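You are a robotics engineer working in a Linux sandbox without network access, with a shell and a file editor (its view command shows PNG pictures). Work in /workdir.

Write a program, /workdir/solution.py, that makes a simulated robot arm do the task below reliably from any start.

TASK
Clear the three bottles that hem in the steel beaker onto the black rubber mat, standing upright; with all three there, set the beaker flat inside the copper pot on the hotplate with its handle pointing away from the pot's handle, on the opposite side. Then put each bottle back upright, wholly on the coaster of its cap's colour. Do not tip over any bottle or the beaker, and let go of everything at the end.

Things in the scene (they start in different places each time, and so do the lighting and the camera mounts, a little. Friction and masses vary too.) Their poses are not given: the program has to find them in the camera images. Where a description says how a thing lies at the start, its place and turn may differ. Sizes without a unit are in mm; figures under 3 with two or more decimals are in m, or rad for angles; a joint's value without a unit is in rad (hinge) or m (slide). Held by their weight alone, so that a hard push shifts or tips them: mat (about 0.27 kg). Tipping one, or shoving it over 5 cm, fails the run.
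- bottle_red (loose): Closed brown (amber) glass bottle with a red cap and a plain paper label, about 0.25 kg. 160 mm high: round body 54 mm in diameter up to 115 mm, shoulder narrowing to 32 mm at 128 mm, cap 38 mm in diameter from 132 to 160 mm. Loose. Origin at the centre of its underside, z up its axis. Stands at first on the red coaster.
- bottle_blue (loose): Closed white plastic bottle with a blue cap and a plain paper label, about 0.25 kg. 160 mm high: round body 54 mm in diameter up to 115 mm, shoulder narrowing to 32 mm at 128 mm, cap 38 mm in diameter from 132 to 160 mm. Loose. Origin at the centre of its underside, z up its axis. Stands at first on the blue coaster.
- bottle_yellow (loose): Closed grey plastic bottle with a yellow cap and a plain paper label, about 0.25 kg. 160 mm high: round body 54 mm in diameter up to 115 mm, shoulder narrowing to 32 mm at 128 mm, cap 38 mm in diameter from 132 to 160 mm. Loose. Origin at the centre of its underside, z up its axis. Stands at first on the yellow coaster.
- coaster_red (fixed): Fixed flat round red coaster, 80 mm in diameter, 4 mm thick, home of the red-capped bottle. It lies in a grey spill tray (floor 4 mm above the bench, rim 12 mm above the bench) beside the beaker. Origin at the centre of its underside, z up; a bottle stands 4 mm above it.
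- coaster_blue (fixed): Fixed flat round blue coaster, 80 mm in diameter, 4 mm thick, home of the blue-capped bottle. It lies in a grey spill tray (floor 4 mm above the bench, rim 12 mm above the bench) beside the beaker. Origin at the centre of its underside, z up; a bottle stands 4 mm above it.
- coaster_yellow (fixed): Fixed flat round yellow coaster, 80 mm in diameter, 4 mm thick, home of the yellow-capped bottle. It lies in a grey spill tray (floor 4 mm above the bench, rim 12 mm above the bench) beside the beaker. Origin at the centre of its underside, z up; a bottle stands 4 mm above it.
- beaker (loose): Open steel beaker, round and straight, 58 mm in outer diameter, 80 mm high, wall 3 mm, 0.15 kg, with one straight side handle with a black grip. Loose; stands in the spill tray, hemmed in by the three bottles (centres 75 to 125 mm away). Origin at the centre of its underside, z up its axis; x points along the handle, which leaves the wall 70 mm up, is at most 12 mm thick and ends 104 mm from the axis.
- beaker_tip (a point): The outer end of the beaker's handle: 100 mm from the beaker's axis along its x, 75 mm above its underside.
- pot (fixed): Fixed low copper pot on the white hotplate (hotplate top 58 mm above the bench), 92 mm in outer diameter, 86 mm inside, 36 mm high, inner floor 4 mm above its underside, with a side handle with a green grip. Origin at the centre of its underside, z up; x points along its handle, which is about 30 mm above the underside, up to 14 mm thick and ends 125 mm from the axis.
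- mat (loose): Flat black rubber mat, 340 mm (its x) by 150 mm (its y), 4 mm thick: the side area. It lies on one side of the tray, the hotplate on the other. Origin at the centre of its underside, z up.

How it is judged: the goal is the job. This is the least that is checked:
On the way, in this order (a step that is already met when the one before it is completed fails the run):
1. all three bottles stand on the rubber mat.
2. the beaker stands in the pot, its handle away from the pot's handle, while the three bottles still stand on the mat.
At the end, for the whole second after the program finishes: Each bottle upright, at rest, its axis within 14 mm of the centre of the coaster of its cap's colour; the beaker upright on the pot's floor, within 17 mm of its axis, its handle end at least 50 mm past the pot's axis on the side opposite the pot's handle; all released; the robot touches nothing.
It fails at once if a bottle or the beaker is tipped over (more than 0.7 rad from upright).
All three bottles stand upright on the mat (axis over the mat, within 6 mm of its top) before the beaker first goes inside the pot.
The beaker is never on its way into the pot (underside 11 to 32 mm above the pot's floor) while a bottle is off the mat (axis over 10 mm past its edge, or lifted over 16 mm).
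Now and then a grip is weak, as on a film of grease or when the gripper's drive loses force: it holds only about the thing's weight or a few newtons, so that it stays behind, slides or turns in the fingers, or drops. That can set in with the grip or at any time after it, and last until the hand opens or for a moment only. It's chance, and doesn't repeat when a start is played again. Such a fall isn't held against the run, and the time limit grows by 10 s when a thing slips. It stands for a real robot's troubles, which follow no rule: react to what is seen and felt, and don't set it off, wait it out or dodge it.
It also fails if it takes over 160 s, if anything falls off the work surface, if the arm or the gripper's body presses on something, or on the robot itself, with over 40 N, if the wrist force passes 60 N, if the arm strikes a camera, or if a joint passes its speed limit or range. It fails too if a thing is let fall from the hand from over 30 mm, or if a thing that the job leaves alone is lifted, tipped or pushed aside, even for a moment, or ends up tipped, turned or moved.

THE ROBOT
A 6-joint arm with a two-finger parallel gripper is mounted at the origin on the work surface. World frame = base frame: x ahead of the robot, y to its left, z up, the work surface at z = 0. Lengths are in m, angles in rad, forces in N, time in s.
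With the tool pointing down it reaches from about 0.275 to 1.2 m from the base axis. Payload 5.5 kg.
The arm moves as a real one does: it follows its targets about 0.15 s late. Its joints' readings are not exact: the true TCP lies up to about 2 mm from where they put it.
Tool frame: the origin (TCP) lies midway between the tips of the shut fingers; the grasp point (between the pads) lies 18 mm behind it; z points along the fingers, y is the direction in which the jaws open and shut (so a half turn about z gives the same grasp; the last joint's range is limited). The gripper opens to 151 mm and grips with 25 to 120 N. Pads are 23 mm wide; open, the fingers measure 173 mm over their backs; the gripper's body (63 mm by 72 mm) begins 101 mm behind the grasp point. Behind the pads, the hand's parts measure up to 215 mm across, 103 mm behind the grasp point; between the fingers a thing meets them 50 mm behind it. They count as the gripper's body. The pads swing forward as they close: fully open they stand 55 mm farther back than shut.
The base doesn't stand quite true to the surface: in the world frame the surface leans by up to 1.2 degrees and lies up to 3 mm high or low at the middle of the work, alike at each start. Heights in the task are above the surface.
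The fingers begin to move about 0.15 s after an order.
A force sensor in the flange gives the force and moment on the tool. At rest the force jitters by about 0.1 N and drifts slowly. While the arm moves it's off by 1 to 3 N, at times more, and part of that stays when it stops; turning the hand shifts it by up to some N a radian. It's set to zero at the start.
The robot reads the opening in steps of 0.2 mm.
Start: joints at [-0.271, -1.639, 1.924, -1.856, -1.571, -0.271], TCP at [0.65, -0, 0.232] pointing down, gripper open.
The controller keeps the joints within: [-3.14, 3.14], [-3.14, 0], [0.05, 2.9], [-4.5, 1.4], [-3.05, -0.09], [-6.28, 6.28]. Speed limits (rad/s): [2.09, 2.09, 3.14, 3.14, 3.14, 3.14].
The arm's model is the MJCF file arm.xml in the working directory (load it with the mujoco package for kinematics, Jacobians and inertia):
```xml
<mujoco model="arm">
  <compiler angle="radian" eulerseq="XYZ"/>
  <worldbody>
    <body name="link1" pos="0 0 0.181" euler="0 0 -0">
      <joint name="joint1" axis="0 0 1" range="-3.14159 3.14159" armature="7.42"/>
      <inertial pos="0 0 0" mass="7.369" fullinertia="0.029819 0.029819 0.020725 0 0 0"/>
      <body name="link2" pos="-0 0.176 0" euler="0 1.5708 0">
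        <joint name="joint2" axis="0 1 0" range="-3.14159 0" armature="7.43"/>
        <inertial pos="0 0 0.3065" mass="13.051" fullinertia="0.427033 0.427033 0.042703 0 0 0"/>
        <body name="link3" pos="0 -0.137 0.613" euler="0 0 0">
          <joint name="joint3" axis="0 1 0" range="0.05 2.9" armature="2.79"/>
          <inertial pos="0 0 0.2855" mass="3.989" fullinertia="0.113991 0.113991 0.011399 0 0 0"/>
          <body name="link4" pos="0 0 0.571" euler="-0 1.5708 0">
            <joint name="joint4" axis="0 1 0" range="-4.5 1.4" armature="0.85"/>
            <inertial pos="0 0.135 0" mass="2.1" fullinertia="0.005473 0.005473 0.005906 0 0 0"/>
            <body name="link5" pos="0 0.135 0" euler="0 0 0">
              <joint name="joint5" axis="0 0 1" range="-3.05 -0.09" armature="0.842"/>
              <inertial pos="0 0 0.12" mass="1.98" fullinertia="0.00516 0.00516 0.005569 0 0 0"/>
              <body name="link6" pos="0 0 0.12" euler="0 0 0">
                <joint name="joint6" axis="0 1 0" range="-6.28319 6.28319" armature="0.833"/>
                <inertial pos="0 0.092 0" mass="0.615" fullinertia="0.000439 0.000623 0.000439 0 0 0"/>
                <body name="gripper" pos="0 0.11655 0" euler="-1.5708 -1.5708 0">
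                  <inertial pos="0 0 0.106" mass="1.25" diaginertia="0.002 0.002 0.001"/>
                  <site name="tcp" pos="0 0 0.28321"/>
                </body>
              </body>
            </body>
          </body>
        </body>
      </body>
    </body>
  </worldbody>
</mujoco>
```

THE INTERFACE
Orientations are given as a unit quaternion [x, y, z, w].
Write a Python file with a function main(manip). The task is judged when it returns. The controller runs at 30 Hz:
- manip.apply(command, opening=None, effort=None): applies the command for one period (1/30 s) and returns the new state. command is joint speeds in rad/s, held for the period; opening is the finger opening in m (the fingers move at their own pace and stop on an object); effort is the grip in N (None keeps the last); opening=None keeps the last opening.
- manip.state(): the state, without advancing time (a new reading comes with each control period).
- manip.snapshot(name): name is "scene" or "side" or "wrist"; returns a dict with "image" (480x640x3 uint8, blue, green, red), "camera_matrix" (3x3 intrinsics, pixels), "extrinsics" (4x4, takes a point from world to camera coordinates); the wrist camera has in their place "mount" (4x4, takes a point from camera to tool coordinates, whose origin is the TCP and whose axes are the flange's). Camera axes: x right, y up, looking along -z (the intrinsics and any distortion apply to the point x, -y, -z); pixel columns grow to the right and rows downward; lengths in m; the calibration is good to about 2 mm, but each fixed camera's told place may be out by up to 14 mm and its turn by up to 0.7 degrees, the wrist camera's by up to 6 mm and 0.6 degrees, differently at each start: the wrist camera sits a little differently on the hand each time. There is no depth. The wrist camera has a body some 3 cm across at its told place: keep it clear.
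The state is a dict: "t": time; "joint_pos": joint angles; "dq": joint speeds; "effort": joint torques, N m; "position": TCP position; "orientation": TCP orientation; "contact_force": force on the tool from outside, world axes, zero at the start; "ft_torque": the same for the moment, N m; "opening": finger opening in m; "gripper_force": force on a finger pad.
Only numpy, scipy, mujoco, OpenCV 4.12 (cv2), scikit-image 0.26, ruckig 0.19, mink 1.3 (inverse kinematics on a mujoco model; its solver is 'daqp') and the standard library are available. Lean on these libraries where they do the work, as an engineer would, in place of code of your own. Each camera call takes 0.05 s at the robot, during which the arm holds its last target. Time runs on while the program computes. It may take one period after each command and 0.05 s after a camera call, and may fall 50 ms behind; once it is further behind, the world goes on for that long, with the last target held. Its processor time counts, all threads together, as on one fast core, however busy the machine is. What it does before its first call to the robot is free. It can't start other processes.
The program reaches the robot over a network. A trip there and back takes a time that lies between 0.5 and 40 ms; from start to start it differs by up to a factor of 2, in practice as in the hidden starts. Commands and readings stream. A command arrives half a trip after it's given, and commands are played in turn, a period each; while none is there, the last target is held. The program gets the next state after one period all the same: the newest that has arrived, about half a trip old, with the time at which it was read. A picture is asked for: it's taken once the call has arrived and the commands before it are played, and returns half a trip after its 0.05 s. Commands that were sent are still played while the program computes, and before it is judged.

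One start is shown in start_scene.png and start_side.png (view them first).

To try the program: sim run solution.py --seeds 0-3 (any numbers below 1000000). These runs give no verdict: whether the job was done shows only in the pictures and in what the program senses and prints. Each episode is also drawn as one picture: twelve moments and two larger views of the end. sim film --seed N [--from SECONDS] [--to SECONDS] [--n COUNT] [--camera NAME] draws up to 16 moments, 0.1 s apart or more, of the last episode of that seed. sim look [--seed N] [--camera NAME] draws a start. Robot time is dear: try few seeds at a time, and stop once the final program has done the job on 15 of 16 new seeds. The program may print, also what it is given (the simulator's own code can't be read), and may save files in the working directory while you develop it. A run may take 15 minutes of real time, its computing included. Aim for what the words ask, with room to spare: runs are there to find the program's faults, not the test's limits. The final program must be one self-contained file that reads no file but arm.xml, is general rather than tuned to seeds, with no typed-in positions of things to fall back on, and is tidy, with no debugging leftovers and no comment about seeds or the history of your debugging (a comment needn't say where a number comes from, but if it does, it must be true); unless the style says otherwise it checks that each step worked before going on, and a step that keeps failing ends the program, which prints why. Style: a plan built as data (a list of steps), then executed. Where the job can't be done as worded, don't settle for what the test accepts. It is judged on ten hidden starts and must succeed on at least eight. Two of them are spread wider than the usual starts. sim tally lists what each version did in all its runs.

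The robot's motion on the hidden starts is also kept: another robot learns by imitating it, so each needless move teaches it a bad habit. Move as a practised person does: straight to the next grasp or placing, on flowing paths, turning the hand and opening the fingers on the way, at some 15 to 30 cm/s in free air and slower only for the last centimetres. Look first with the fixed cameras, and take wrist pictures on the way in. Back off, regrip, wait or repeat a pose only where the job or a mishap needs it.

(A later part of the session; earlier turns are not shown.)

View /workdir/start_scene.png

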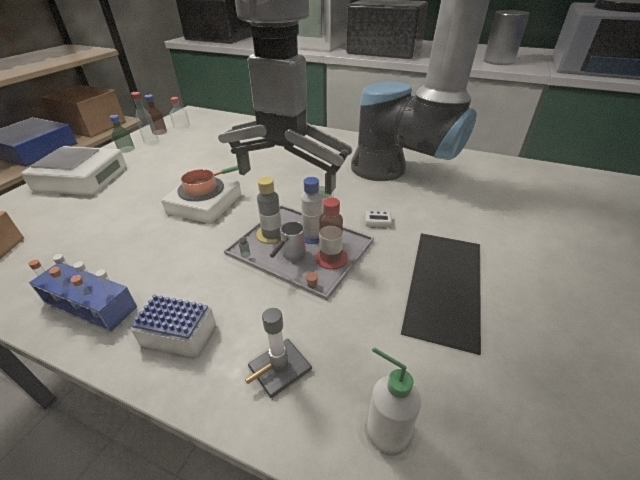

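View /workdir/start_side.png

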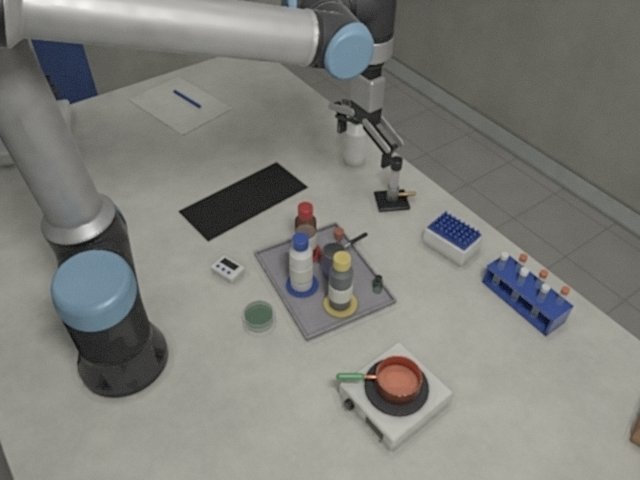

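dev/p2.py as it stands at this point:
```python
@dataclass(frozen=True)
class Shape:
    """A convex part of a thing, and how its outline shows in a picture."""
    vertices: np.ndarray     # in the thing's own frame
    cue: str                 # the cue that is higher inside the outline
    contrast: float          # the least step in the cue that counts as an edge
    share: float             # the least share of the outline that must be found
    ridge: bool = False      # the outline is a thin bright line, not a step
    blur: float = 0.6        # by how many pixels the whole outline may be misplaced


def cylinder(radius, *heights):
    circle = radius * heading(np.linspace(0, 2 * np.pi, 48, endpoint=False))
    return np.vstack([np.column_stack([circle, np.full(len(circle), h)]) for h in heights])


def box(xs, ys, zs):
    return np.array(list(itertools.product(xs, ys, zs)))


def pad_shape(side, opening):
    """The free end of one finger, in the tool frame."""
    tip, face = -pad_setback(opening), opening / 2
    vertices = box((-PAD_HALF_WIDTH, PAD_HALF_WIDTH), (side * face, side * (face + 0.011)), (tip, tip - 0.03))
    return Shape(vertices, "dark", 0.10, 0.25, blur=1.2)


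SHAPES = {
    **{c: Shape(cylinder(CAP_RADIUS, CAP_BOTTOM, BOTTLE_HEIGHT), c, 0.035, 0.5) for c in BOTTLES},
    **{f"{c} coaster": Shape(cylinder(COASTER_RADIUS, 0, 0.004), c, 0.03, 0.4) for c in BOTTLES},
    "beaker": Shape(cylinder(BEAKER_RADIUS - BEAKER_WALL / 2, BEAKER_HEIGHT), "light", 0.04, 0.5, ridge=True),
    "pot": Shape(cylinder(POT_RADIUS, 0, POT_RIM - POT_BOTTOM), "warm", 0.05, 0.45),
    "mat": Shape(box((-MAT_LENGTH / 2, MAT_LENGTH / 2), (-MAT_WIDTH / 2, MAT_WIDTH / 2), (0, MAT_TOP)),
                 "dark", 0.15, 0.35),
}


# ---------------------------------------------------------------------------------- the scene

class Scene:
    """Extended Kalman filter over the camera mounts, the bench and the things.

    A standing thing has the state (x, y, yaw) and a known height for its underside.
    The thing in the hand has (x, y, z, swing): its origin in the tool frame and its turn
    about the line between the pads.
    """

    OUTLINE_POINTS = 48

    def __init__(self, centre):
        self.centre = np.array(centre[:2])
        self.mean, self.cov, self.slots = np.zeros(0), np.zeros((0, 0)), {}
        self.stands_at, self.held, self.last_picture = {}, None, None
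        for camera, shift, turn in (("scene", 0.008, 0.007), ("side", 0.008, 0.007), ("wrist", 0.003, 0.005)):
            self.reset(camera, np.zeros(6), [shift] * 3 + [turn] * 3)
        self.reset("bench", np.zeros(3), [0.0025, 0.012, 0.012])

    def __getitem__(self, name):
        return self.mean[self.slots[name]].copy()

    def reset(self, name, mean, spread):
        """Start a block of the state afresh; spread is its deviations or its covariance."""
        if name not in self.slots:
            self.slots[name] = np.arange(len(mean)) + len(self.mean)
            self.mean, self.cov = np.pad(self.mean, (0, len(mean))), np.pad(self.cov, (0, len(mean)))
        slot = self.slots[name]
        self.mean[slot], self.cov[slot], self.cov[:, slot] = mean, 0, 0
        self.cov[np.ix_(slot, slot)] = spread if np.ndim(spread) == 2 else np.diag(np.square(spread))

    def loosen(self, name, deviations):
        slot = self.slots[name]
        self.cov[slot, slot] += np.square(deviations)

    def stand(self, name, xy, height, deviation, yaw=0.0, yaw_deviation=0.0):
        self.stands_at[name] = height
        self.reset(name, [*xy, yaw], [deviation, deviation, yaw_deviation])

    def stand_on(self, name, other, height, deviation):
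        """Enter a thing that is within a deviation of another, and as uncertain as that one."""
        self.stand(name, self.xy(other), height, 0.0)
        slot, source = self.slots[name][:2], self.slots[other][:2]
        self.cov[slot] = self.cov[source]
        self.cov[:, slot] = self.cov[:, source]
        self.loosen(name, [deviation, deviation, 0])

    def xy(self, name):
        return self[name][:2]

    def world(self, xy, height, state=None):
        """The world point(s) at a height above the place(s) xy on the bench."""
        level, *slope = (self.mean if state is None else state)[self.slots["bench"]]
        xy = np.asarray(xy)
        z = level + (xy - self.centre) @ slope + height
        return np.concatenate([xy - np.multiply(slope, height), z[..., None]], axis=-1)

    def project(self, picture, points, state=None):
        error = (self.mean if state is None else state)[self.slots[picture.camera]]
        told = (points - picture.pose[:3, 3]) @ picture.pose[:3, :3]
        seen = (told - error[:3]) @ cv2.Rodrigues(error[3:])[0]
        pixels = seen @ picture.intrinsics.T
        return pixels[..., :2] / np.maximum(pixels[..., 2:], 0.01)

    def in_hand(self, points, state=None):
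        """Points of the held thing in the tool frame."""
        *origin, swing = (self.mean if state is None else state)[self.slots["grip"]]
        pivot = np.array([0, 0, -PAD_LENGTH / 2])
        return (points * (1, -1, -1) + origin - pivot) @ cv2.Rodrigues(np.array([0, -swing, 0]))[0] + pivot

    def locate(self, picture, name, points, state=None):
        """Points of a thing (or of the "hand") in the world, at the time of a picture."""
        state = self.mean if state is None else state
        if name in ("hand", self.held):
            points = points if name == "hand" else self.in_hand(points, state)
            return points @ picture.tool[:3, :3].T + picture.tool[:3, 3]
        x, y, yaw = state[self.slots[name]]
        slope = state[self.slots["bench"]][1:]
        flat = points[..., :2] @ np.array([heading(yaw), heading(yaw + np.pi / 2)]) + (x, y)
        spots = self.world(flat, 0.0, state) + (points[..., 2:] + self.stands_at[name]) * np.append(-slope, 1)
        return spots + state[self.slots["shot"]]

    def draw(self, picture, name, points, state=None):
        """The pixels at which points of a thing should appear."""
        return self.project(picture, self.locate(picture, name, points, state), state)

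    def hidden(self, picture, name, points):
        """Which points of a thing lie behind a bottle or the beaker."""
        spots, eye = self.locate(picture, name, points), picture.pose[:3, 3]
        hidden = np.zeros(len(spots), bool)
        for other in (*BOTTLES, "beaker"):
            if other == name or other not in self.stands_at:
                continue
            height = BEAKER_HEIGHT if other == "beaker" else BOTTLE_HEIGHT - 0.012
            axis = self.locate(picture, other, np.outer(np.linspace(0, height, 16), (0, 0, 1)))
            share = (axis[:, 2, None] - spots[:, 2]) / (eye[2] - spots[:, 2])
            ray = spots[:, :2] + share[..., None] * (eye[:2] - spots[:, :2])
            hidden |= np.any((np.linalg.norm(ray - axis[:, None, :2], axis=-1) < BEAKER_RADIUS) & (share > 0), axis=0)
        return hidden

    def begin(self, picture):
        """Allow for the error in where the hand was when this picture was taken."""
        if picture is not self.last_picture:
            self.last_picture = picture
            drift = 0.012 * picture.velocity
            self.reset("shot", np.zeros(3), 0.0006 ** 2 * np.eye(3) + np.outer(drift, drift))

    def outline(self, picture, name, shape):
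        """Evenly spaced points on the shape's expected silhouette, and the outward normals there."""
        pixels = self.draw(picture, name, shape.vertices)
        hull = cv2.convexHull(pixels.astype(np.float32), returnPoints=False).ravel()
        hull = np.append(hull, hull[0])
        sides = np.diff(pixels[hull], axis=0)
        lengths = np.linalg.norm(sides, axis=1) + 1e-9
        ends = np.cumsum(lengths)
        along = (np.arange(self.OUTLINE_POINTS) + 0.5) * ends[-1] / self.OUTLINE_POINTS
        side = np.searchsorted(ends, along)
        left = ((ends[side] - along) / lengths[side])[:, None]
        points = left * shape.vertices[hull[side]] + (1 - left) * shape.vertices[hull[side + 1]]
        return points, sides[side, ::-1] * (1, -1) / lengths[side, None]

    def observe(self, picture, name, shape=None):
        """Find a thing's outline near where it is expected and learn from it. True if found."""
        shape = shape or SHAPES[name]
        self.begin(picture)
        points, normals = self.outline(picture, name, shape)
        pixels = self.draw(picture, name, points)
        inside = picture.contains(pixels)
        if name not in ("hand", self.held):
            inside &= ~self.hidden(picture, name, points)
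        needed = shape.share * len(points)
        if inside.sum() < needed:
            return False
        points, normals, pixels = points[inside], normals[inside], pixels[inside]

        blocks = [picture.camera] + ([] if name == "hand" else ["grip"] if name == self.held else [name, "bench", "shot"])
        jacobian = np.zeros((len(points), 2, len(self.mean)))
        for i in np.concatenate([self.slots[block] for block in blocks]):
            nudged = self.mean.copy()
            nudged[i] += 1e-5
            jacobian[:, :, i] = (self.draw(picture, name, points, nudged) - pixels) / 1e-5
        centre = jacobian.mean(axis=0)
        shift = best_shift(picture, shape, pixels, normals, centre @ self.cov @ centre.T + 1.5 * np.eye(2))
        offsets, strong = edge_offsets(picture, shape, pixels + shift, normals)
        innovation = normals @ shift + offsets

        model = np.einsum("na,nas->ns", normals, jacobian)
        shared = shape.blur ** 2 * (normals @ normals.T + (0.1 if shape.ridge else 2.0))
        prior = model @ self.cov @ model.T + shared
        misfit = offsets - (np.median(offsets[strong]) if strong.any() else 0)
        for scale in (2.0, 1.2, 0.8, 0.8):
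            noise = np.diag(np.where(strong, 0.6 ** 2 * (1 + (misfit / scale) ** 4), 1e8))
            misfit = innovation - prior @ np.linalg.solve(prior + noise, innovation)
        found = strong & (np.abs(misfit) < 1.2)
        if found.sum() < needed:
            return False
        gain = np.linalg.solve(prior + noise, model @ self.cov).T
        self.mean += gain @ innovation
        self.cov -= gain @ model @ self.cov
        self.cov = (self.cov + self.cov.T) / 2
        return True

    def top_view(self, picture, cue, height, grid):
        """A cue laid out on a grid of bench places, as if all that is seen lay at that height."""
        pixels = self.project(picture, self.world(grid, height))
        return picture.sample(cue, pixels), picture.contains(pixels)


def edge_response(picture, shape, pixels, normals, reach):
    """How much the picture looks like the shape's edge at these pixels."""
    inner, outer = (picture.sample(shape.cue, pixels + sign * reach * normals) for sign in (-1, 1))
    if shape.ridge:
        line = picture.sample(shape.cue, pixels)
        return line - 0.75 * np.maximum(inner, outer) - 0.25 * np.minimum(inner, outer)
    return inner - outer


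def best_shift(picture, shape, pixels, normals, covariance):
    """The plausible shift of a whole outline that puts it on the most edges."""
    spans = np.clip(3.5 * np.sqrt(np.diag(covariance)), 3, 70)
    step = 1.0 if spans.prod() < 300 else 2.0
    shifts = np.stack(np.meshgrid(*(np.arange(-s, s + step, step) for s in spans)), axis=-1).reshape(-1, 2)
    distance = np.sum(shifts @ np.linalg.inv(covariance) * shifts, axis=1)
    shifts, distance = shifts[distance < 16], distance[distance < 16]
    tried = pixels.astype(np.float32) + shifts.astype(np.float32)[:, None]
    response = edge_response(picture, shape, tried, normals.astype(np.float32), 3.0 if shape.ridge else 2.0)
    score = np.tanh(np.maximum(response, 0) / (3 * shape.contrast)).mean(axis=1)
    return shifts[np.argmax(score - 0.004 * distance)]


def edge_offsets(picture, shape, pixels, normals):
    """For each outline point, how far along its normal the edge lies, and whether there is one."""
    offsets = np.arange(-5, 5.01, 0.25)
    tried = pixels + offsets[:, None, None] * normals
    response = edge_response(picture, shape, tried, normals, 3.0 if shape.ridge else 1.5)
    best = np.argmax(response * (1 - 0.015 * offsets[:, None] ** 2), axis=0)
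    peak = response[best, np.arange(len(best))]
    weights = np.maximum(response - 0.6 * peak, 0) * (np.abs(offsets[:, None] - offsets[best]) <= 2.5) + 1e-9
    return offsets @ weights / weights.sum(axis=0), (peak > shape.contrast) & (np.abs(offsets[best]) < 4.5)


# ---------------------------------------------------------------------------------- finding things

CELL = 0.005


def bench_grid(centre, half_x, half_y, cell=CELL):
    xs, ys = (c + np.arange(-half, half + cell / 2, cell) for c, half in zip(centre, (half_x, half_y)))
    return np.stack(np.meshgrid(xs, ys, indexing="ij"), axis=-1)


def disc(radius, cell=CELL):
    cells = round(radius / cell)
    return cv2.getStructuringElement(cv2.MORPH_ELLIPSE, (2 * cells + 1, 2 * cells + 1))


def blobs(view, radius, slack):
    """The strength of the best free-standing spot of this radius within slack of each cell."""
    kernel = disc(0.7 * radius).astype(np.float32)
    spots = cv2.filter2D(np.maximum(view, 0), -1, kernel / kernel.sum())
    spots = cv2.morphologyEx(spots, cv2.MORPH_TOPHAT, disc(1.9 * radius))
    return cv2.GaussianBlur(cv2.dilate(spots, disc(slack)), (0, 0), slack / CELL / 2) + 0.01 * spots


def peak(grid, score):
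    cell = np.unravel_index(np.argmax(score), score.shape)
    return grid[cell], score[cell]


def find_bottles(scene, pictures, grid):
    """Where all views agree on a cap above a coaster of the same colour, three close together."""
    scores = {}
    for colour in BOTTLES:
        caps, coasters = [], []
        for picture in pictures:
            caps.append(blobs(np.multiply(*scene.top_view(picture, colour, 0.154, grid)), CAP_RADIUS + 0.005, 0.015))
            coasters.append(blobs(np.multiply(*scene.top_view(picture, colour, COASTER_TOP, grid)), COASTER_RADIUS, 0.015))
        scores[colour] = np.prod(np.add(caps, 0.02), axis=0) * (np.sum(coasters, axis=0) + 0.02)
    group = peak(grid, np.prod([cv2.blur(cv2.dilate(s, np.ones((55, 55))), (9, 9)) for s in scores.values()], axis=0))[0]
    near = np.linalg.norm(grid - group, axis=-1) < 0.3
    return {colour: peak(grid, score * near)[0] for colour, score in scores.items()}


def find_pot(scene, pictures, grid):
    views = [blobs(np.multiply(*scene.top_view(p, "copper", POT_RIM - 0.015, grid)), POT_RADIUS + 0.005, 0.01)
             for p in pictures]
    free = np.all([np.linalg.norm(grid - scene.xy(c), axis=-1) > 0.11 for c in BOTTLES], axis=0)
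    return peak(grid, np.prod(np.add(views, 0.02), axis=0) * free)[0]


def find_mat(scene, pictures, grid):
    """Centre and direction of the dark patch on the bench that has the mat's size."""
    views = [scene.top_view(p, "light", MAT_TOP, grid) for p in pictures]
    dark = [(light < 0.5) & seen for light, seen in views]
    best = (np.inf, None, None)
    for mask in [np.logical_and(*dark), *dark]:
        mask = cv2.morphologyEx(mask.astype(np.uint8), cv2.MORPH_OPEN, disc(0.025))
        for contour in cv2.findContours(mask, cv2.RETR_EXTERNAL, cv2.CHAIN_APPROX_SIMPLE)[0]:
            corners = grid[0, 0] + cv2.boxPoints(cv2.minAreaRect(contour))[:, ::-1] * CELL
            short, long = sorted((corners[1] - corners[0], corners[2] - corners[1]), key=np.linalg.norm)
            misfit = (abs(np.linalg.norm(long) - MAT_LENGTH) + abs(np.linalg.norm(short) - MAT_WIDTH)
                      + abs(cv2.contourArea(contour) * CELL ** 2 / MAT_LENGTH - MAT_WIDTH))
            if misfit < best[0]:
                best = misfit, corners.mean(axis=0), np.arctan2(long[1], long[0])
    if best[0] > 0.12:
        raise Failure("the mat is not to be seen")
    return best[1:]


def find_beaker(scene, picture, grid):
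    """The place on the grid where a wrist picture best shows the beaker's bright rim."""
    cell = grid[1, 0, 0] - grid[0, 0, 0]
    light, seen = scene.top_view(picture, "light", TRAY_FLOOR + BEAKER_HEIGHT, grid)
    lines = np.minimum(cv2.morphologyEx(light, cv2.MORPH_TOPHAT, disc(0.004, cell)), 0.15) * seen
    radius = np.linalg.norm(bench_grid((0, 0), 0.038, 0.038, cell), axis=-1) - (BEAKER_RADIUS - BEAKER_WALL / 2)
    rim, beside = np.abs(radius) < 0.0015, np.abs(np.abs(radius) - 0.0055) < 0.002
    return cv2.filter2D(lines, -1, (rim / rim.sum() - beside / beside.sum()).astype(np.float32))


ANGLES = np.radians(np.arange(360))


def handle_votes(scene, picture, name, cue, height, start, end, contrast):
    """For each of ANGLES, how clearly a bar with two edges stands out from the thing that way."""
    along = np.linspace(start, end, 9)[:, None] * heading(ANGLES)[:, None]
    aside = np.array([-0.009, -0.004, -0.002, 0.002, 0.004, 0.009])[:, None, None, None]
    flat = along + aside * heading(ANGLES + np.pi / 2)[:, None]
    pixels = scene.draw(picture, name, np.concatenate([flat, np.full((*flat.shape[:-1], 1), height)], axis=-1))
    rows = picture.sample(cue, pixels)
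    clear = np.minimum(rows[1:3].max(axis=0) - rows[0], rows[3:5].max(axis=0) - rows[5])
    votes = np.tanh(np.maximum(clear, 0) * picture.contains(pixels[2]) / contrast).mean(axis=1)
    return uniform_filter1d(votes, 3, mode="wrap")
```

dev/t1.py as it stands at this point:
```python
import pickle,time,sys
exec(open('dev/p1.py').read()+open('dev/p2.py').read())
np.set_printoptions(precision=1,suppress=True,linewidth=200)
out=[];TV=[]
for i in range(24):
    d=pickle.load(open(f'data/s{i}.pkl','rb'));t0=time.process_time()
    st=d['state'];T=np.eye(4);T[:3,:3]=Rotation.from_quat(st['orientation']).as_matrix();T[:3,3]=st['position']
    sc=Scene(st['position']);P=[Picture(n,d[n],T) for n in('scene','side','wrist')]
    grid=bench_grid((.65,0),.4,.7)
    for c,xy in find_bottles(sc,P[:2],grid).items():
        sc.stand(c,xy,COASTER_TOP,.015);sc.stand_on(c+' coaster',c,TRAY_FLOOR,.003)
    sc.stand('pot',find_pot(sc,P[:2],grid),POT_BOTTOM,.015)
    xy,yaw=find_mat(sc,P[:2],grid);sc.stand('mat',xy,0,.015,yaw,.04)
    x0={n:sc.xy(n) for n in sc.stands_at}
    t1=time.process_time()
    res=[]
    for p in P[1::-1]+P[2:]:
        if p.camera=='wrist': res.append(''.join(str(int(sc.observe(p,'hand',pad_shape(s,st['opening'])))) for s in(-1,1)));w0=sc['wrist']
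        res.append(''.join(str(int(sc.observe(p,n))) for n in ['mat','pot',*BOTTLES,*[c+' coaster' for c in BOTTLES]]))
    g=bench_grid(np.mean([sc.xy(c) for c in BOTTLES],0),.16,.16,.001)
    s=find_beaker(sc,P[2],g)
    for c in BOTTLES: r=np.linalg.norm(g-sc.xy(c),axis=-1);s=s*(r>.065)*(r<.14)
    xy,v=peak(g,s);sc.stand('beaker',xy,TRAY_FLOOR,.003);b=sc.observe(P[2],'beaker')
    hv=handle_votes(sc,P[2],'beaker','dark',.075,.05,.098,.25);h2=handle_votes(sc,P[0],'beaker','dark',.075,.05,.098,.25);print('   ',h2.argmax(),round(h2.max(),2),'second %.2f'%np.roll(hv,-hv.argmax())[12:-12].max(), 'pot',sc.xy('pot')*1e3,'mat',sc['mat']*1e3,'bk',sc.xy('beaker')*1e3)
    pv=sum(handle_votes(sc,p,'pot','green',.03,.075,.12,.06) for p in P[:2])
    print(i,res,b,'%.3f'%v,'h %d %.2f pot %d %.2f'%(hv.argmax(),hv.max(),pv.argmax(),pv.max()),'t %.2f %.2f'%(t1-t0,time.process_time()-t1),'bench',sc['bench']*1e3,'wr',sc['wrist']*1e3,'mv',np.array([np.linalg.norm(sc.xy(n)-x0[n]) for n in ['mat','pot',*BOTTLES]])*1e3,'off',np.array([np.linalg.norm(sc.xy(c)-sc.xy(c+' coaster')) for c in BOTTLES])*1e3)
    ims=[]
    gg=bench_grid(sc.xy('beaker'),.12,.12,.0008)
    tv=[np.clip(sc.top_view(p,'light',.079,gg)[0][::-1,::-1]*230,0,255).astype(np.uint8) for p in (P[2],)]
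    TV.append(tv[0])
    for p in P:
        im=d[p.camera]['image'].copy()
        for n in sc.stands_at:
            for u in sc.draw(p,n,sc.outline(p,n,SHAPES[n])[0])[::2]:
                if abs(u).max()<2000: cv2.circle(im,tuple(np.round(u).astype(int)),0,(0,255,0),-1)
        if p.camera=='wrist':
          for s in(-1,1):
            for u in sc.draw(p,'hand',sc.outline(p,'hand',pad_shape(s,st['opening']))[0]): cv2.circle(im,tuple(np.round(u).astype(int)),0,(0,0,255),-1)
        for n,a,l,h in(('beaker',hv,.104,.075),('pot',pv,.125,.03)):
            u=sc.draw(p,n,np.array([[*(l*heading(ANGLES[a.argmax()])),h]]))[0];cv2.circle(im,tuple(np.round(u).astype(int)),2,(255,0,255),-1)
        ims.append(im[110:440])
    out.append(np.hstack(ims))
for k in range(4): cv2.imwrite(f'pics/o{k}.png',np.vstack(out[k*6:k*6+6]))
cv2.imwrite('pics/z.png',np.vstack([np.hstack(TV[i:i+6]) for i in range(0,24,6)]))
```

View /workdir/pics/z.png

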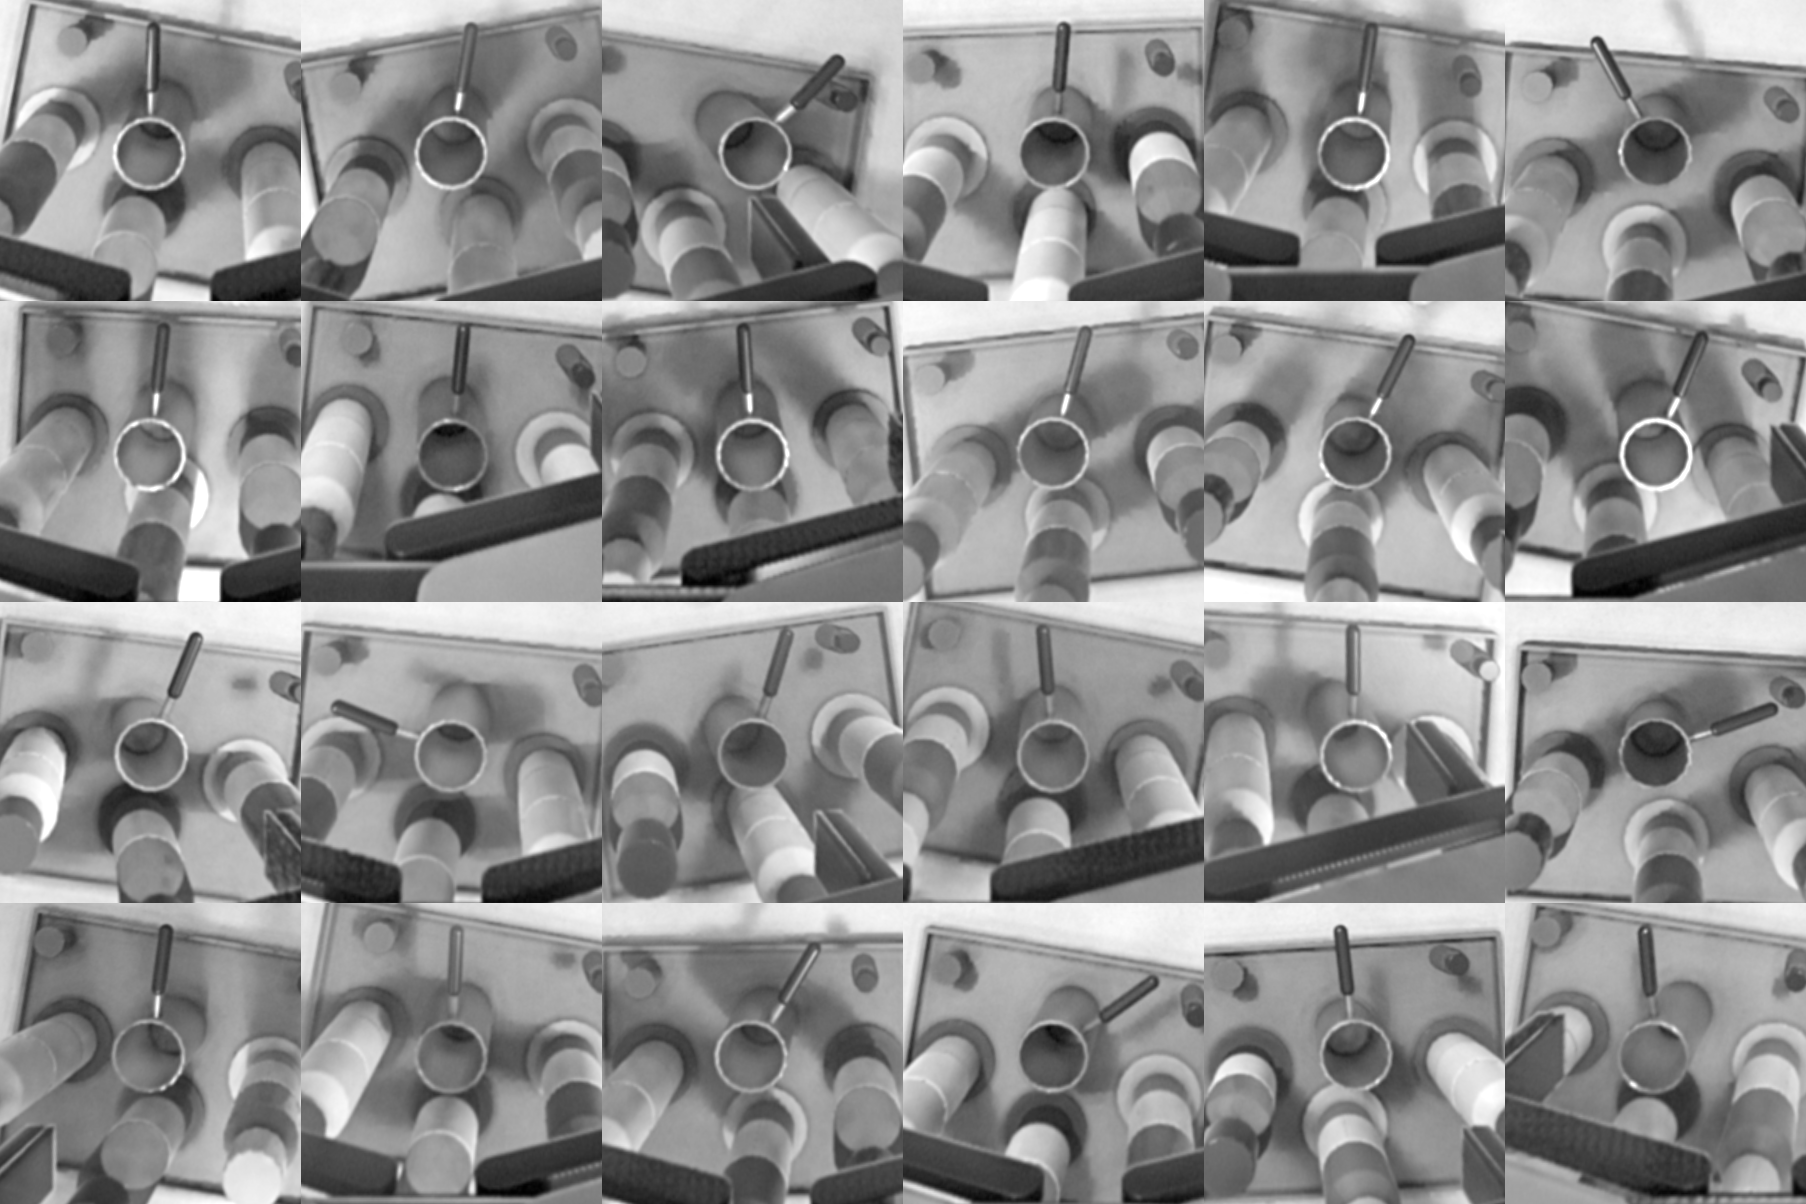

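```bash
cd /workdir; python - <<'E'
s=open('dev/p2.py').read()
a=s.index('def handle_votes')
s=s[:a]+'''HANDLES = {      # cue, height on the thing, the grip's stretch from the axis, least contrast
    "beaker": ("dark", BEAKER_HANDLE_HEIGHT, (0.052, 0.098), 0.08),
    "pot": ("green", POT_HANDLE_HEIGHT - POT_BOTTOM, (0.075, 0.120), 0.06),
}


def handle_votes(scene, picture, name):
    """For each of ANGLES, how clearly a bar with two edges stands out from the thing that way."""
    cue, height, stretch, contrast = HANDLES[name]
    along = np.linspace(*stretch, 9)[:, None] * heading(ANGLES)[:, None]
    widths = (0.0075, 0.004) if name == "beaker" else (0.012, 0.002)
    aside = np.outer((-1, 1), widths).reshape(4, 1, 1, 1)
    flat = along + aside * heading(ANGLES + np.pi / 2)[:, None]
    pixels = scene.draw(picture, name, np.concatenate([flat, np.full((*flat.shape[:-1], 1), height)], axis=-1))
    rows = picture.sample(cue, pixels)
    clear = np.maximum(np.minimum(rows[1] - rows[0], rows[3] - rows[2]), 0) * picture.contains(pixels[1])
    return uniform_filter1d(np.tanh(clear / contrast).mean(axis=1), 3, mode="wrap")
'''
open('dev/p2.py','w').write(s)
s=open('dev/t1.py').read()
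s=s.replace(",'dark',.075,.05,.098,.25","").replace(",'green',.03,.075,.12,.06","")
open('dev/t1.py','w').write(s)
E
python dev/t1.py | cut -c1-100 | paste - - | awk '{print $0}' | sed -e 's/pot \[.*\t/ /' -e "s/\['.*'\]//" | cut -c1-90
cat > dev/p3.py <<'E'


# ---------------------------------------------------------------------------------- the arm

PERIOD = 1 / 30
ACCELERATION = 0.8
TURN_SPEED = 1.3
CREEP_SPEED = 0.02
PICTURE_DELAY = 0.03         # how long before the following reading a picture is exposed


def tool_down(yaw):
    """The tool pointing down, with its x axis (and the wrist camera) towards yaw."""
    c, s = np.cos(yaw), np.sin(yaw)
    return np.array([[c, s, 0], [s, -c, 0], [0, 0, -1.0]])


def bezier(controls, count):
    """Points on a Bezier curve; the control points run along the second last axis."""
    t = np.linspace(0, 1, count)[:, None]
    basis = np.ones((count, 1))
    for _ in range(np.shape(controls)[-2] - 1):
        basis = np.pad(basis, ((0, 0), (0, 1))) * (1 - t) + np.pad(basis, ((0, 0), (1, 0))) * t
    return basis @ np.asarray(controls)


def arc_length(points):
    return np.append(0, np.cumsum(np.linalg.norm(np.diff(points, axis=0), axis=1)))


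def resample(stations, values, at):
    return np.column_stack([np.interp(at, stations, column) for column in np.transpose(values)])


def arch(start, goal, cruise, rounding, track=None):
    """Poses (x, y, z, yaw) up from start to the cruising z, along a track and down to goal."""
    track = np.array([start[:2], goal[:2]]) if track is None else track
    stations = arc_length(track)
    span = stations[-1]
    cruise = max(cruise, start[2], goal[2])
    corner = min(1.5 * rounding, span / 2)
    rise, fall = (min(rounding, cruise - end[2]) for end in (start, goal))
    profile = np.vstack([[0, start[2]],
                         bezier([[0, cruise - rise], [0, cruise], [corner, cruise]], 20),
                         bezier([[span - corner, cruise], [span, cruise], [span, cruise - fall]], 20),
                         [span, goal[2]]])
    length = arc_length(profile)
    at = np.linspace(0, length[-1], max(int(length[-1] / 0.002), 4))
    across, z = resample(length, profile, at).T
    turning = np.interp(at, [length[5], length[-6] + 1e-9], [0, 1])
    return np.column_stack([resample(stations, track, across), z, start[3] + turning * (goal[3] - start[3])])


def timed(path, speed, end_speed=0.0, gentle=0.012):
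    """A path as one pose per period: smooth, and slow for the last stretch."""
    steps = np.diff(path, axis=0) * (1, 1, 1, speed / TURN_SPEED)
    lengths = np.linalg.norm(steps, axis=1) + 1e-9
    stations = np.append(0, np.cumsum(lengths))
    bend = np.linalg.norm(np.diff(steps / lengths[:, None], axis=0), axis=1) / lengths[1:]
    bend = np.pad(uniform_filter1d(bend, 7), 1, mode="edge")
    limit = np.minimum(speed, np.sqrt(1.5 * ACCELERATION / np.maximum(bend, 1e-3)))
    limit[stations > stations[-1] - gentle] = min(speed, 0.06)
    limit[0], limit[-1] = 0, end_speed
    reachable = limit[:, None] ** 2 + 2 * ACCELERATION * np.abs(stations[:, None] - stations)
    speeds = np.sqrt(reachable.min(axis=0))
    times = np.append(0, np.cumsum(2 * lengths / (speeds[1:] + speeds[:-1])))
    poses = resample(times, path, np.arange(-1, times[-1] / PERIOD + 2) * PERIOD)
    return uniform_filter1d(poses, 3, axis=0, mode="nearest")[1:]


class Arm:
    """Streams tool poses (x, y, z, yaw), always pointing down, and keeps the latest readings."""

    def __init__(self, manip):
        self.manip = manip
        self.kinematics = mink.Configuration(mujoco.MjModel.from_xml_path("arm.xml"))
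        self.tcp = mink.FrameTask("tcp", "site", position_cost=1.0, orientation_cost=0.3)
        model = self.kinematics.model
        self.limits = [mink.ConfigurationLimit(model),
                       mink.VelocityLimit(model, {model.joint(j).name: 1.7 for j in range(model.njnt)})]
        self.state = manip.state()
        self.history = deque([self.state], maxlen=30)
        self.kinematics.update(np.array(self.state["joint_pos"]))
        self.target = self.pose()
        self.opening = None

    def tool(self):
        tool = np.eye(4)
        tool[:3, :3] = Rotation.from_quat(self.state["orientation"]).as_matrix()
        tool[:3, 3] = self.state["position"]
        return tool

    def pose(self):
        tool = self.tool()
        return np.append(tool[:3, 3], np.arctan2(tool[1, 0], tool[0, 0]))

    def read(self, state):
        self.state = state
        if state["t"] > self.history[-1]["t"]:
            self.history.append(state)

    def step(self, target=None):
        """Run for one period towards a pose (or hold the last)."""
        self.target = self.target if target is None else np.array(target)
        rotation = mink.SO3.from_matrix(tool_down(self.target[3]))
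        self.tcp.set_target(mink.SE3.from_rotation_and_translation(rotation, self.target[:3]))
        speeds = mink.solve_ik(self.kinematics, [self.tcp], PERIOD, "daqp", damping=1e-6, limits=self.limits)
        self.kinematics.integrate_inplace(speeds, PERIOD)
        self.read(self.manip.apply(speeds, opening=self.opening, effort=GRIP_FORCE))

    def wait(self, done, timeout):
        """Hold the pose until done() is true. False if it does not become so in time."""
        for _ in range(round(timeout / PERIOD)):
            if done():
                return True
            self.step()
        return done()

    def force(self, ago=0, count=1):
        """The mean of count force readings, ending some periods ago."""
        readings = [s["contact_force"] for s in self.history]
        return np.mean(readings[-ago - count:len(readings) - ago] or readings[:1], axis=0)

    def look(self, camera):
        shot = self.manip.snapshot(camera)
        self.read(self.manip.state())
        if camera != "wrist":
            return Picture(camera, shot)
        self.kinematics_at = None
        now, before = self.history[-1], self.history[max(-3, -len(self.history))]
        elapsed = max(now["t"] - before["t"], PERIOD)
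        velocity = np.subtract(now["position"], before["position"]) / elapsed
        spin = (Rotation.from_quat(now["orientation"]) * Rotation.from_quat(before["orientation"]).inv()).as_rotvec()
        tool = self.tool()
        tool[:3, 3] -= velocity * PICTURE_DELAY
        tool[:3, :3] = Rotation.from_rotvec(-spin * PICTURE_DELAY / elapsed).as_matrix() @ tool[:3, :3]
        return Picture(camera, shot, tool, velocity)

    def travel(self, poses, aim=None):
        """Follow timed poses, yielding the distance left after each period.

        aim() gives the latest idea of the final pose; changes to it are blended in on the way.
        """
        blend, wish, result = Ruckig(4, PERIOD), InputParameter(4), OutputParameter(4)
        wish.max_velocity, wish.max_acceleration, wish.max_jerk = [0.1] * 3 + [0.8], [0.5] * 3 + [4.0], [5.0] * 3 + [30.0]
        planned = aim() if aim else None
        left = arc_length(poses[::-1, :3])[::-1]
        for index in itertools.count():
            wish.target_position = list(aim() - planned) if aim else [0.0] * 4
            blend.update(wish, result)
            result.pass_to_input(wish)
            if index >= len(poses) and np.allclose(result.new_position, wish.target_position, atol=3e-4):
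                return
            index = min(index, len(poses) - 1)
            self.step(poses[index] + result.new_position)
            yield left[index]


# ---------------------------------------------------------------------------------- the job

GRIP_FORCE = 40.0
FREE_SPEED, CARRY_SPEED = 0.28, 0.24
CARRY_HEIGHT = 0.070         # of a carried bottle's underside: above the small things on the bench
SLOT_PITCH = 0.100           # between the bottles on the mat


@dataclass(frozen=True)
class Grasp:
    """How a kind of thing is taken."""
    width: float
    opening: float           # of the fingers on the way in and out
    height: float            # of the TCP above the thing's underside
    top: float               # the thing's own height


GRASPS = {**{c: Grasp(2 * CAP_RADIUS, 0.074, 0.1295, BOTTLE_HEIGHT) for c in BOTTLES},
          "beaker": Grasp(2 * BEAKER_RADIUS, 0.092, 0.039, BEAKER_HEIGHT)}


@dataclass(frozen=True)
class Transfer:
    """One step of the plan: set a thing down on a support, at an offset along the support's x axis."""
    thing: str
    support: str
    offset: float = 0.0


SUPPORT_TOPS = {"mat": MAT_TOP, "pot": POT_FLOOR, **{f"{c} coaster": COASTER_TOP for c in BOTTLES}}


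class Job:
    def __init__(self, manip):
        self.arm = Arm(manip)
        self.scene = Scene(self.arm.state["position"])
        self.votes = {name: np.zeros(len(ANGLES)) for name in HANDLES}

    def handle(self, name):
        return wrap(ANGLES[np.argmax(self.votes[name])])

    def survey(self):
        scene = self.scene
        fixed = [self.arm.look("side"), self.arm.look("scene")]
        wrist = self.arm.look("wrist")
        grid = bench_grid(scene.centre, 0.4, 0.7)
        for colour, xy in find_bottles(scene, fixed, grid).items():
            scene.stand(colour, xy, COASTER_TOP, 0.015)
            scene.stand_on(f"{colour} coaster", colour, TRAY_FLOOR, 0.003)
        scene.stand("pot", find_pot(scene, fixed, grid), POT_BOTTOM, 0.015)
        xy, yaw = find_mat(scene, fixed, grid)
        scene.stand("mat", xy, 0.0, 0.015, yaw, 0.04)
        for name in ("mat", "pot", *BOTTLES, *(f"{c} coaster" for c in BOTTLES)):
            seen = [scene.observe(picture, name) for picture in fixed]
        self.votes["pot"] = sum(handle_votes(scene, picture, "pot") for picture in fixed)
        for side in (-1, 1):
            scene.observe(wrist, "hand", pad_shape(side, self.arm.state["opening"]))
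        self.study(wrist, [*(f"{c} coaster" for c in BOTTLES), *BOTTLES, "mat", "pot"])
        grid = bench_grid(np.mean([scene.xy(c) for c in BOTTLES], axis=0), 0.14, 0.14, 0.00125)
        score = find_beaker(scene, wrist, grid)
        for colour in BOTTLES:
            score *= np.abs(np.linalg.norm(grid - scene.xy(colour), axis=-1) - 0.1) < 0.04
        scene.stand("beaker", peak(grid, score)[0], TRAY_FLOOR, 0.004)
        self.study(wrist, ["beaker"])

    def study(self, picture, names):
        seen = {name for name in names if self.scene.observe(picture, name)}
        for name in seen & set(HANDLES) - {self.scene.held}:
            self.votes[name] += handle_votes(self.scene, picture, name)
        return seen

    def make_plan(self):
        scene = self.scene
        *centre, yaw = scene["mat"]
        outward = np.sign(heading(yaw) @ centre)
        order = sorted(BOTTLES, key=lambda c: np.linalg.norm(scene.xy(c) - centre))
        plan = [Transfer(c, "mat", outward * SLOT_PITCH * slot) for c, slot in zip(order, (1, 0, -1))]
        plan.append(Transfer("beaker", "pot"))
        return plan + [Transfer(c, f"{c} coaster") for c in reversed(order)]

    def grasp_pose(self, thing, yaw):
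        height = self.scene.stands_at[thing] + GRASPS[thing].height
        centre = self.scene.world(self.scene.xy(thing), height + PAD_LENGTH / 2)
        return np.append(centre - (0, 0, PAD_LENGTH / 2), self.handle(thing) if thing == "beaker" else yaw)

    def spot(self, step):
        *centre, yaw = self.scene[step.support]
        return self.scene.world(centre + step.offset * heading(yaw), SUPPORT_TOPS[step.support])

    def place_pose(self, step, yaw):
        yaw = wrap(self.handle("pot") + np.pi) if step.support == "pot" else yaw
        return np.append(self.spot(step) - tool_down(yaw) @ self.scene.in_hand(np.zeros(3)), yaw)

    def obstacles(self, carried):
        """Upright cylinders (x, y, radius, top height) that stand for the things in the way."""
        scene, found = self.scene, []
        for colour in set(BOTTLES) - {carried}:
            found.append([*scene.xy(colour), BOTTLE_RADIUS, scene.stands_at[colour] + BOTTLE_HEIGHT])
        if carried != "beaker":
            top = scene.stands_at["beaker"] + BEAKER_HEIGHT
            found.append([*scene.xy("beaker"), BEAKER_RADIUS, top])
            found += [[*(scene.xy("beaker") + r * heading(self.handle("beaker"))), 0.007, top]
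                      for r in np.linspace(0.04, BEAKER_HANDLE_END - 0.005, 5)]
        found.append([*scene.xy("pot"), 0.125, POT_RIM])
        return np.array(found)

    def route(self, thing, start, goal):
        """The track and the height of the underside for carrying a thing: low and round, or over."""
        if thing == "beaker":
            return None, POT_RIM + 0.025
        line = goal - start
        aside = np.array([-line[1], line[0]]) / (np.linalg.norm(line) + 1e-9)
        bows = np.linspace(-0.2, 0.2, 17)
        tracks = bezier([[start, start + line / 4 + a * aside, goal - line / 4 + b * aside, goal]
                         for a in bows for b in bows], 32)
        lengths = np.linalg.norm(np.diff(tracks, axis=1), axis=-1).sum(axis=1)
        blocks = self.obstacles(thing)
        gaps = np.linalg.norm(tracks[:, :, None] - blocks[:, :2], axis=-1) - blocks[:, 2] - BOTTLE_RADIUS
        wanted = np.minimum(0.022, np.minimum(gaps[0, 0], gaps[0, -1]) - 0.001)
        heights = np.maximum(np.max((gaps.min(axis=1) < wanted) * (blocks[:, 3] + 0.02), axis=1), CARRY_HEIGHT)
        best = np.argmin(lengths + 4 * heights)
        return tracks[best], heights[best]

    def pick(self, thing):
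        arm, scene, grasp = self.arm, self.scene, GRASPS[thing]
        yaw = np.clip(arm.target[3], -0.5, 0.5)
        aim = lambda: self.grasp_pose(thing, yaw)
        arm.opening = grasp.opening
        cruise = scene.world(scene.xy(thing), COASTER_TOP + BOTTLE_HEIGHT + 0.04)[2]
        marks = [0.13 if thing == "beaker" else 0.09]
        for left in arm.travel(timed(arch(arm.target, aim(), cruise, 0.045), FREE_SPEED), aim):
            if marks and left < marks[0]:
                marks.pop(0)
                print("in", self.study(arm.look("wrist"), [n for n in scene.stands_at]))
        arm.opening = 0.0
        arm.wait(lambda: arm.state["gripper_force"] > 0.7 * GRIP_FORCE, 2.0)
        print("grip", arm.state["t"], arm.state["opening"], arm.state["gripper_force"])
        origin = np.linalg.solve(arm.tool(), np.append(scene.world(scene.xy(thing), scene.stands_at[thing]), 1))
        scene.reset("grip", [origin[0], 0, origin[2], 0], [0.0015, 0.0004, 0.0015, 0.02])
        scene.held = thing
        del scene.stands_at[thing]
        print("held", scene["grip"], self.study(arm.look("wrist"), [thing, *scene.stands_at]), scene["grip"])

    def place(self, step):
        arm, scene, thing = self.arm, self.scene, step.thing
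        yaw = arm.target[3]
        aim = lambda: self.place_pose(step, yaw) + (0, 0, 0.004, 0)
        track, height = self.route(thing, arm.target[:2], aim()[:2])
        cruise = max(scene.world(p[:2], height)[2] for p in (arm.target, aim())) + scene["grip"][2]
        poses = timed(arch(arm.target, aim(), cruise, 0.035, track), CARRY_SPEED, CREEP_SPEED)
        marks = [arc_length(poses[:, :3])[-1] - 0.04, 0.16, 0.07]
        for left in arm.travel(poses, aim):
            if marks and left < marks[0]:
                marks.pop(0)
                scene.loosen("grip", [0.0005, 0, 0.005, 0.05])
                print("carry", self.study(arm.look("wrist"), [thing, step.support]), scene["grip"])
            if arm.state["opening"] < GRASPS[thing].width - 0.008:
                raise Failure("dropped")
        base = arm.force(count=4)
        for _ in range(25):
            arm.step(arm.target - (0, 0, CREEP_SPEED * PERIOD, 0))
            if arm.force()[2] - base[2] > 4:
                break
        print("touch", arm.state["t"], arm.force() - base, arm.pose() - self.place_pose(step, yaw))
        rest = np.array([*arm.target[:2], arm.pose()[2], arm.target[3]])
        arm.step((rest + arm.target) / 2)
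        arm.step(rest)
        under = (arm.tool() @ np.append(scene.in_hand(np.zeros(3)), 1))[:2]
        arm.opening = GRASPS[thing].opening
        arm.wait(lambda: arm.state["opening"] > GRASPS[thing].width + 0.012, 1.5)
        scene.held = None
        scene.stand(thing, under, SUPPORT_TOPS[step.support], 0.003)
        if thing == "beaker":
            self.votes[thing][:] = 0
        print("set", self.study(arm.look("wrist"), [thing, step.support]), scene.xy(thing) - self.spot(step)[:2])

    def run(self):
        self.survey()
        for step in self.make_plan():
            print(step)
            self.pick(step.thing)
            self.place(step)
        for _ in self.arm.travel(timed(np.linspace(self.arm.target, self.arm.target + (0, 0, 0.08, 0), 40), FREE_SPEED)):
            pass


def main(manip):
    Job(manip).run()
E
cat > dev/rec.py <<'E'

# ---- recording harness (development only)
import pickle as _pk, traceback as _tb, time as _time
_main = main
class _Rec:
    def __init__(s, m): s.m=m; s.log=[]
    def apply(s, c, opening=None, effort=None):
        r=s.m.apply(c,opening=opening,effort=effort); s.log.append(('apply',(np.array(c),opening,effort),r)); return r
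    def state(s):
        r=s.m.state(); s.log.append(('state',None,r)); return r
    def snapshot(s,n):
        r=s.m.snapshot(n); s.log.append(('snap',n,r)); return r
def main(manip):
    np.set_printoptions(precision=4,suppress=True,linewidth=200)
    r=_Rec(manip)
    try: _main(r)
    except Exception: _tb.print_exc(file=__import__('sys').stdout)
    finally:
        k=int(abs([e for e in r.log if e[:2]==('snap','scene')][0][2]['extrinsics'][0,3])*1e7)
        _pk.dump(r.log,open(f'/workdir/data/run_{k}.pkl','wb')); print('LOG',k)
E
cat dev/p1.py dev/p2.py dev/p3.py > solution.py; cat solution.py dev/rec.py > dev/run.py; time sim run dev/run.py --seeds 0
```

```text
    359 0.18 second 0.36  0  True 0.138 h 359 0.41 pot 224 1.83 t 0.19 0.08 bench [ 
    332 0.28 second 0.36  1  True 0.141 h 351 0.43 pot 127 1.49 t 0.12 0.08 bench [ 
    207 0.28 second 0.45  2  True 0.130 h 316 0.80 pot 125 1.43 t 0.11 0.07 bench [ 
    356 0.7 second 0.37  3  True 0.100 h 355 0.96 pot 227 1.88 t 0.11 0.07 bench [ 
    355 0.39 second 0.58  4  True 0.140 h 352 0.71 pot 230 1.69 t 0.11 0.07 bench [ 
    28 0.55 second 0.27  5  True 0.090 h 29 0.69 pot 118 1.46 t 0.11 0.07 bench [ -
    355 0.76 second 0.32  6  True 0.128 h 354 0.88 pot 224 1.73 t 0.11 0.07 bench [ 
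    355 0.88 second 0.39  7  True 0.105 h 354 0.91 pot 187 1.64 t 0.11 0.07 bench [ 
    6 0.62 second 0.40  8  True 0.137 h 4 0.61 pot 166 1.36 t 0.11 0.07 bench [ -4
    150 0.22 second 0.18  9  True 0.129 h 345 0.89 pot 186 1.64 t 0.11 0.07 bench [ 
    338 0.26 second 0.38  10  True 0.128 h 334 0.87 pot 197 1.53 t 0.11 0.08 bench [
    341 0.88 second 0.39  11  True 0.133 h 337 0.48 pot 252 1.76 t 0.12 0.07 bench [
    339 0.97 second 0.34  12  True 0.136 h 338 0.95 pot 190 1.76 t 0.12 0.07 bench [
    66 0.53 second 0.32  13  True 0.117 h 69 0.74 pot 181 1.70 t 0.11 0.07 bench [ 
    345 0.89 second 0.35  14  True 0.077 h 344 0.95 pot 212 1.67 t 0.12 0.07 bench [
    5 0.97 second 0.49  15  True 0.124 h 5 0.92 pot 162 0.98 t 0.11 0.07 bench [ -
    2 0.94 second 0.12  16  True 0.124 h 0 0.84 pot 123 1.57 t 0.12 0.08 bench [ -
    293 0.63 second 0.26  17  True 0.086 h 290 0.87 pot 203 1.89 t 0.11 0.07 bench [
    353 0.68 second 0.22  18  True 0.109 h 353 0.93 pot 116 1.56 t 0.12 0.07 bench [
    359 0.85 second 0.39  19  True 0.104 h 357 0.71 pot 121 1.42 t 0.11 0.07 bench [
    332 0.8 second 0.27  20  True 0.128 h 329 0.40 pot 240 1.79 t 0.11 0.08 bench [
    306 0.58 second 0.49  21  True 0.097 h 306 0.95 pot 114 1.55 t 0.12 0.07 bench [
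    7 0.84 second 0.34  22  True 0.113 h 7 0.92 pot 146 1.50 t 0.12 0.07 bench [ -
    5 0.83 second 0.41  23  True 0.085 h 5 0.97 pot 126 1.51 t 0.12 0.07 bench [ -
seed 0: ran (38.14 s, 0.23 s of it while the program computed)
  peaks (forces smoothed over 0.04 s; joint_speed as a share of its limit): {'wrist_N': 25.96, 'joint_speed': 0.33}
  printed:
    Transfer(thing='yellow', support='mat', offset=np.float64(0.1))
    in {'yellow', 'blue coaster', 'red coaster', 'yellow coaster', 'mat', 'blue', 'beaker'}
    grip 2.4583 0.036036 40.5482242508813
    held [-0.0032  0.      0.1299  0.    ] {'yellow', 'red', 'blue coaster', 'red coaster', 'yellow coaster', 'mat', 'blue', 'beaker'} [-0.0003 -0.0001  0.1314  0.013 ]
    carry {'mat', 'yellow'} [-0.0005 -0.0002  0.1318  0.0368]
    carry {'mat', 'yellow'} [-0.0005 -0.0002  0.1331 -0.0097]
    carry {'mat', 'yellow'} [-0.0004 -0.0002  0.1323 -0.0205]
    touch 4.9083 [-1.094  -3.0308 15.945 ] [-0.0003 -0.0001 -0.0026 -0.    ]
    set {'mat', 'yellow'} [0.0014 0.0006]
    Transfer(thing='red', support='mat', offset=np.float64(0.0))
    in {'yellow', 'red', 'blue coaster', 'red coaster', 'yellow coaster', 'mat', 'blue', 'beaker'}
    grip 7.825 0.036036 40.9946097986912
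    held [-0.003   0.      0.1299  0.    ] {'red', 'blue coaster', 'red coaster', 'yellow coaster', 'mat', 'blue', 'beaker'} [-0.0008 -0.0001  0.1316 -0.0033]
    carry {'mat', 'red'} [-0.0009 -0.0002  0.1325 -0.0274]
    carry {'mat', 'red'} [-0.0009 -0.0002  0.133  -0.0439]
    carry {'mat', 'red'} [-0.001  -0.0002  0.1324 -0.0394]
    touch 10.65 [-0.5605 -2.6237 15.0561] [-0.0001 -0.0001 -0.0031 -0.    ]
    set {'mat', 'red'} [0.0045 0.001 ]
    Transfer(thing='blue', support='mat', offset=np.float64(-0.1))
    in {'blue coaster', 'red coaster', 'yellow coaster', 'mat', 'blue', 'beaker'}
    grip 13.9333 0.036036 40.59588922706793
    held [-0.003   0.      0.1299  0.    ] {'blue coaster', 'red coaster', 'yellow coaster', 'blue', 'beaker'} [-0.0013 -0.0001  0.1311 -0.0007]
    carry {'blue'} [-0.0015 -0.0001  0.1322 -0.0116]
    carry {'mat', 'blue'} [-0.0017 -0.0001  0.1329 -0.0056]
    carry {'mat', 'blue'} [-0.0019 -0.0001  0.1333 -0.0043]
    touch 17.45 [-2.7063 -1.7155 13.1654] [-0.0002 -0.0001 -0.0052 -0.    ]
    set {'mat', 'blue'} [0.0006 0.0011]
    Transfer(thing='beaker', support='pot', offset=0.0)
    in {'blue coaster', 'red coaster', 'yellow coaster', 'mat', 'blue', 'beaker'}
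    grip 20.8667 0.05775 42.29583280251276
    held [-0.0013  0.      0.0394  0.    ] {'yellow coaster', 'blue coaster', 'beaker'} [-0.001  -0.      0.0398 -0.0152]
    carry {'beaker'} [-0.001  -0.0001  0.0399 -0.0165]
    carry {'pot', 'beaker'} [-0.0001 -0.      0.0397  0.0132]
    carry {'beaker'} [-0.0003  0.      0.0402  0.0057]
    touch 24.65 [-3.4526  2.2006 15.9324] [-0.0001  0.0001  0.001  -0.    ]
    set {'beaker'} [-0.0025 -0.0011]
    Transfer(thing='blue', support='blue coaster', offset=0.0)
    in {'red', 'blue coaster', 'red coaster', 'yellow coaster', 'mat', 'blue'}
    grip 29.5667 0.036036 40.02546582489913
    held [-0.0027  0.      0.1299  0.    ] {'red', 'red coaster', 'yellow coaster', 'mat', 'blue'} [-0.0008 -0.      0.1317 -0.0214]
    carry {'blue'} [-0.0011 -0.      0.1333 -0.0485]
    carry {'blue coaster', 'blue'} [-0.0013 -0.0001  0.1339 -0.047 ]
    carry {'blue coaster', 'blue'} [-0.0013 -0.0001  0.1346 -0.0796]
    touch 33.0167 [-2.2605  0.6461 16.763 ] [-0.0001  0.     -0.0037 -0.    ]
    set {'blue coaster', 'blue'} [0.0088 0.0058]
    Transfer(thing='red', support='red coaster', offset=0.0)
    in {'yellow', 'red', 'blue coaster', 'red coaster', 'yellow coaster', 'mat', 'blue'}
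    grip 36.2667 0.036036 40.16531467146052
    held [-0.0027  0.      0.1299  0.    ] {'yellow', 'red', 'blue coaster', 'red coaster', 'yellow coaster', 'mat'} [-0.0013 -0.      0.1313 -0.0061]
    carry {'red', 'red coaster'} [-0.0008 -0.0001  0.1467 -0.048 ]
    Traceback (most recent call last):
      File "/workdir/dev/run.py", line 800, in main
        try: _main(r)
             ~~~~~^^^
      File "/workdir/dev/run.py", line 784, in main
        Job(manip).run()
        ~~~~~~~~~~~~~~^^
      File "/workdir/dev/run.py", line 778, in run
        self.place(step)
        ~~~~~~~~~~^^^^^^
      File "/workdir/dev/run.py", line 754, in place
        raise Failure("dropped")
    program.Failure: dropped
    LOG 1986568
seed 0 drawn, picture: /workdir/pics/film_25_0.png
1 run

real	0m48.213s
user	0m0.020s
sys	0m0.010s
```

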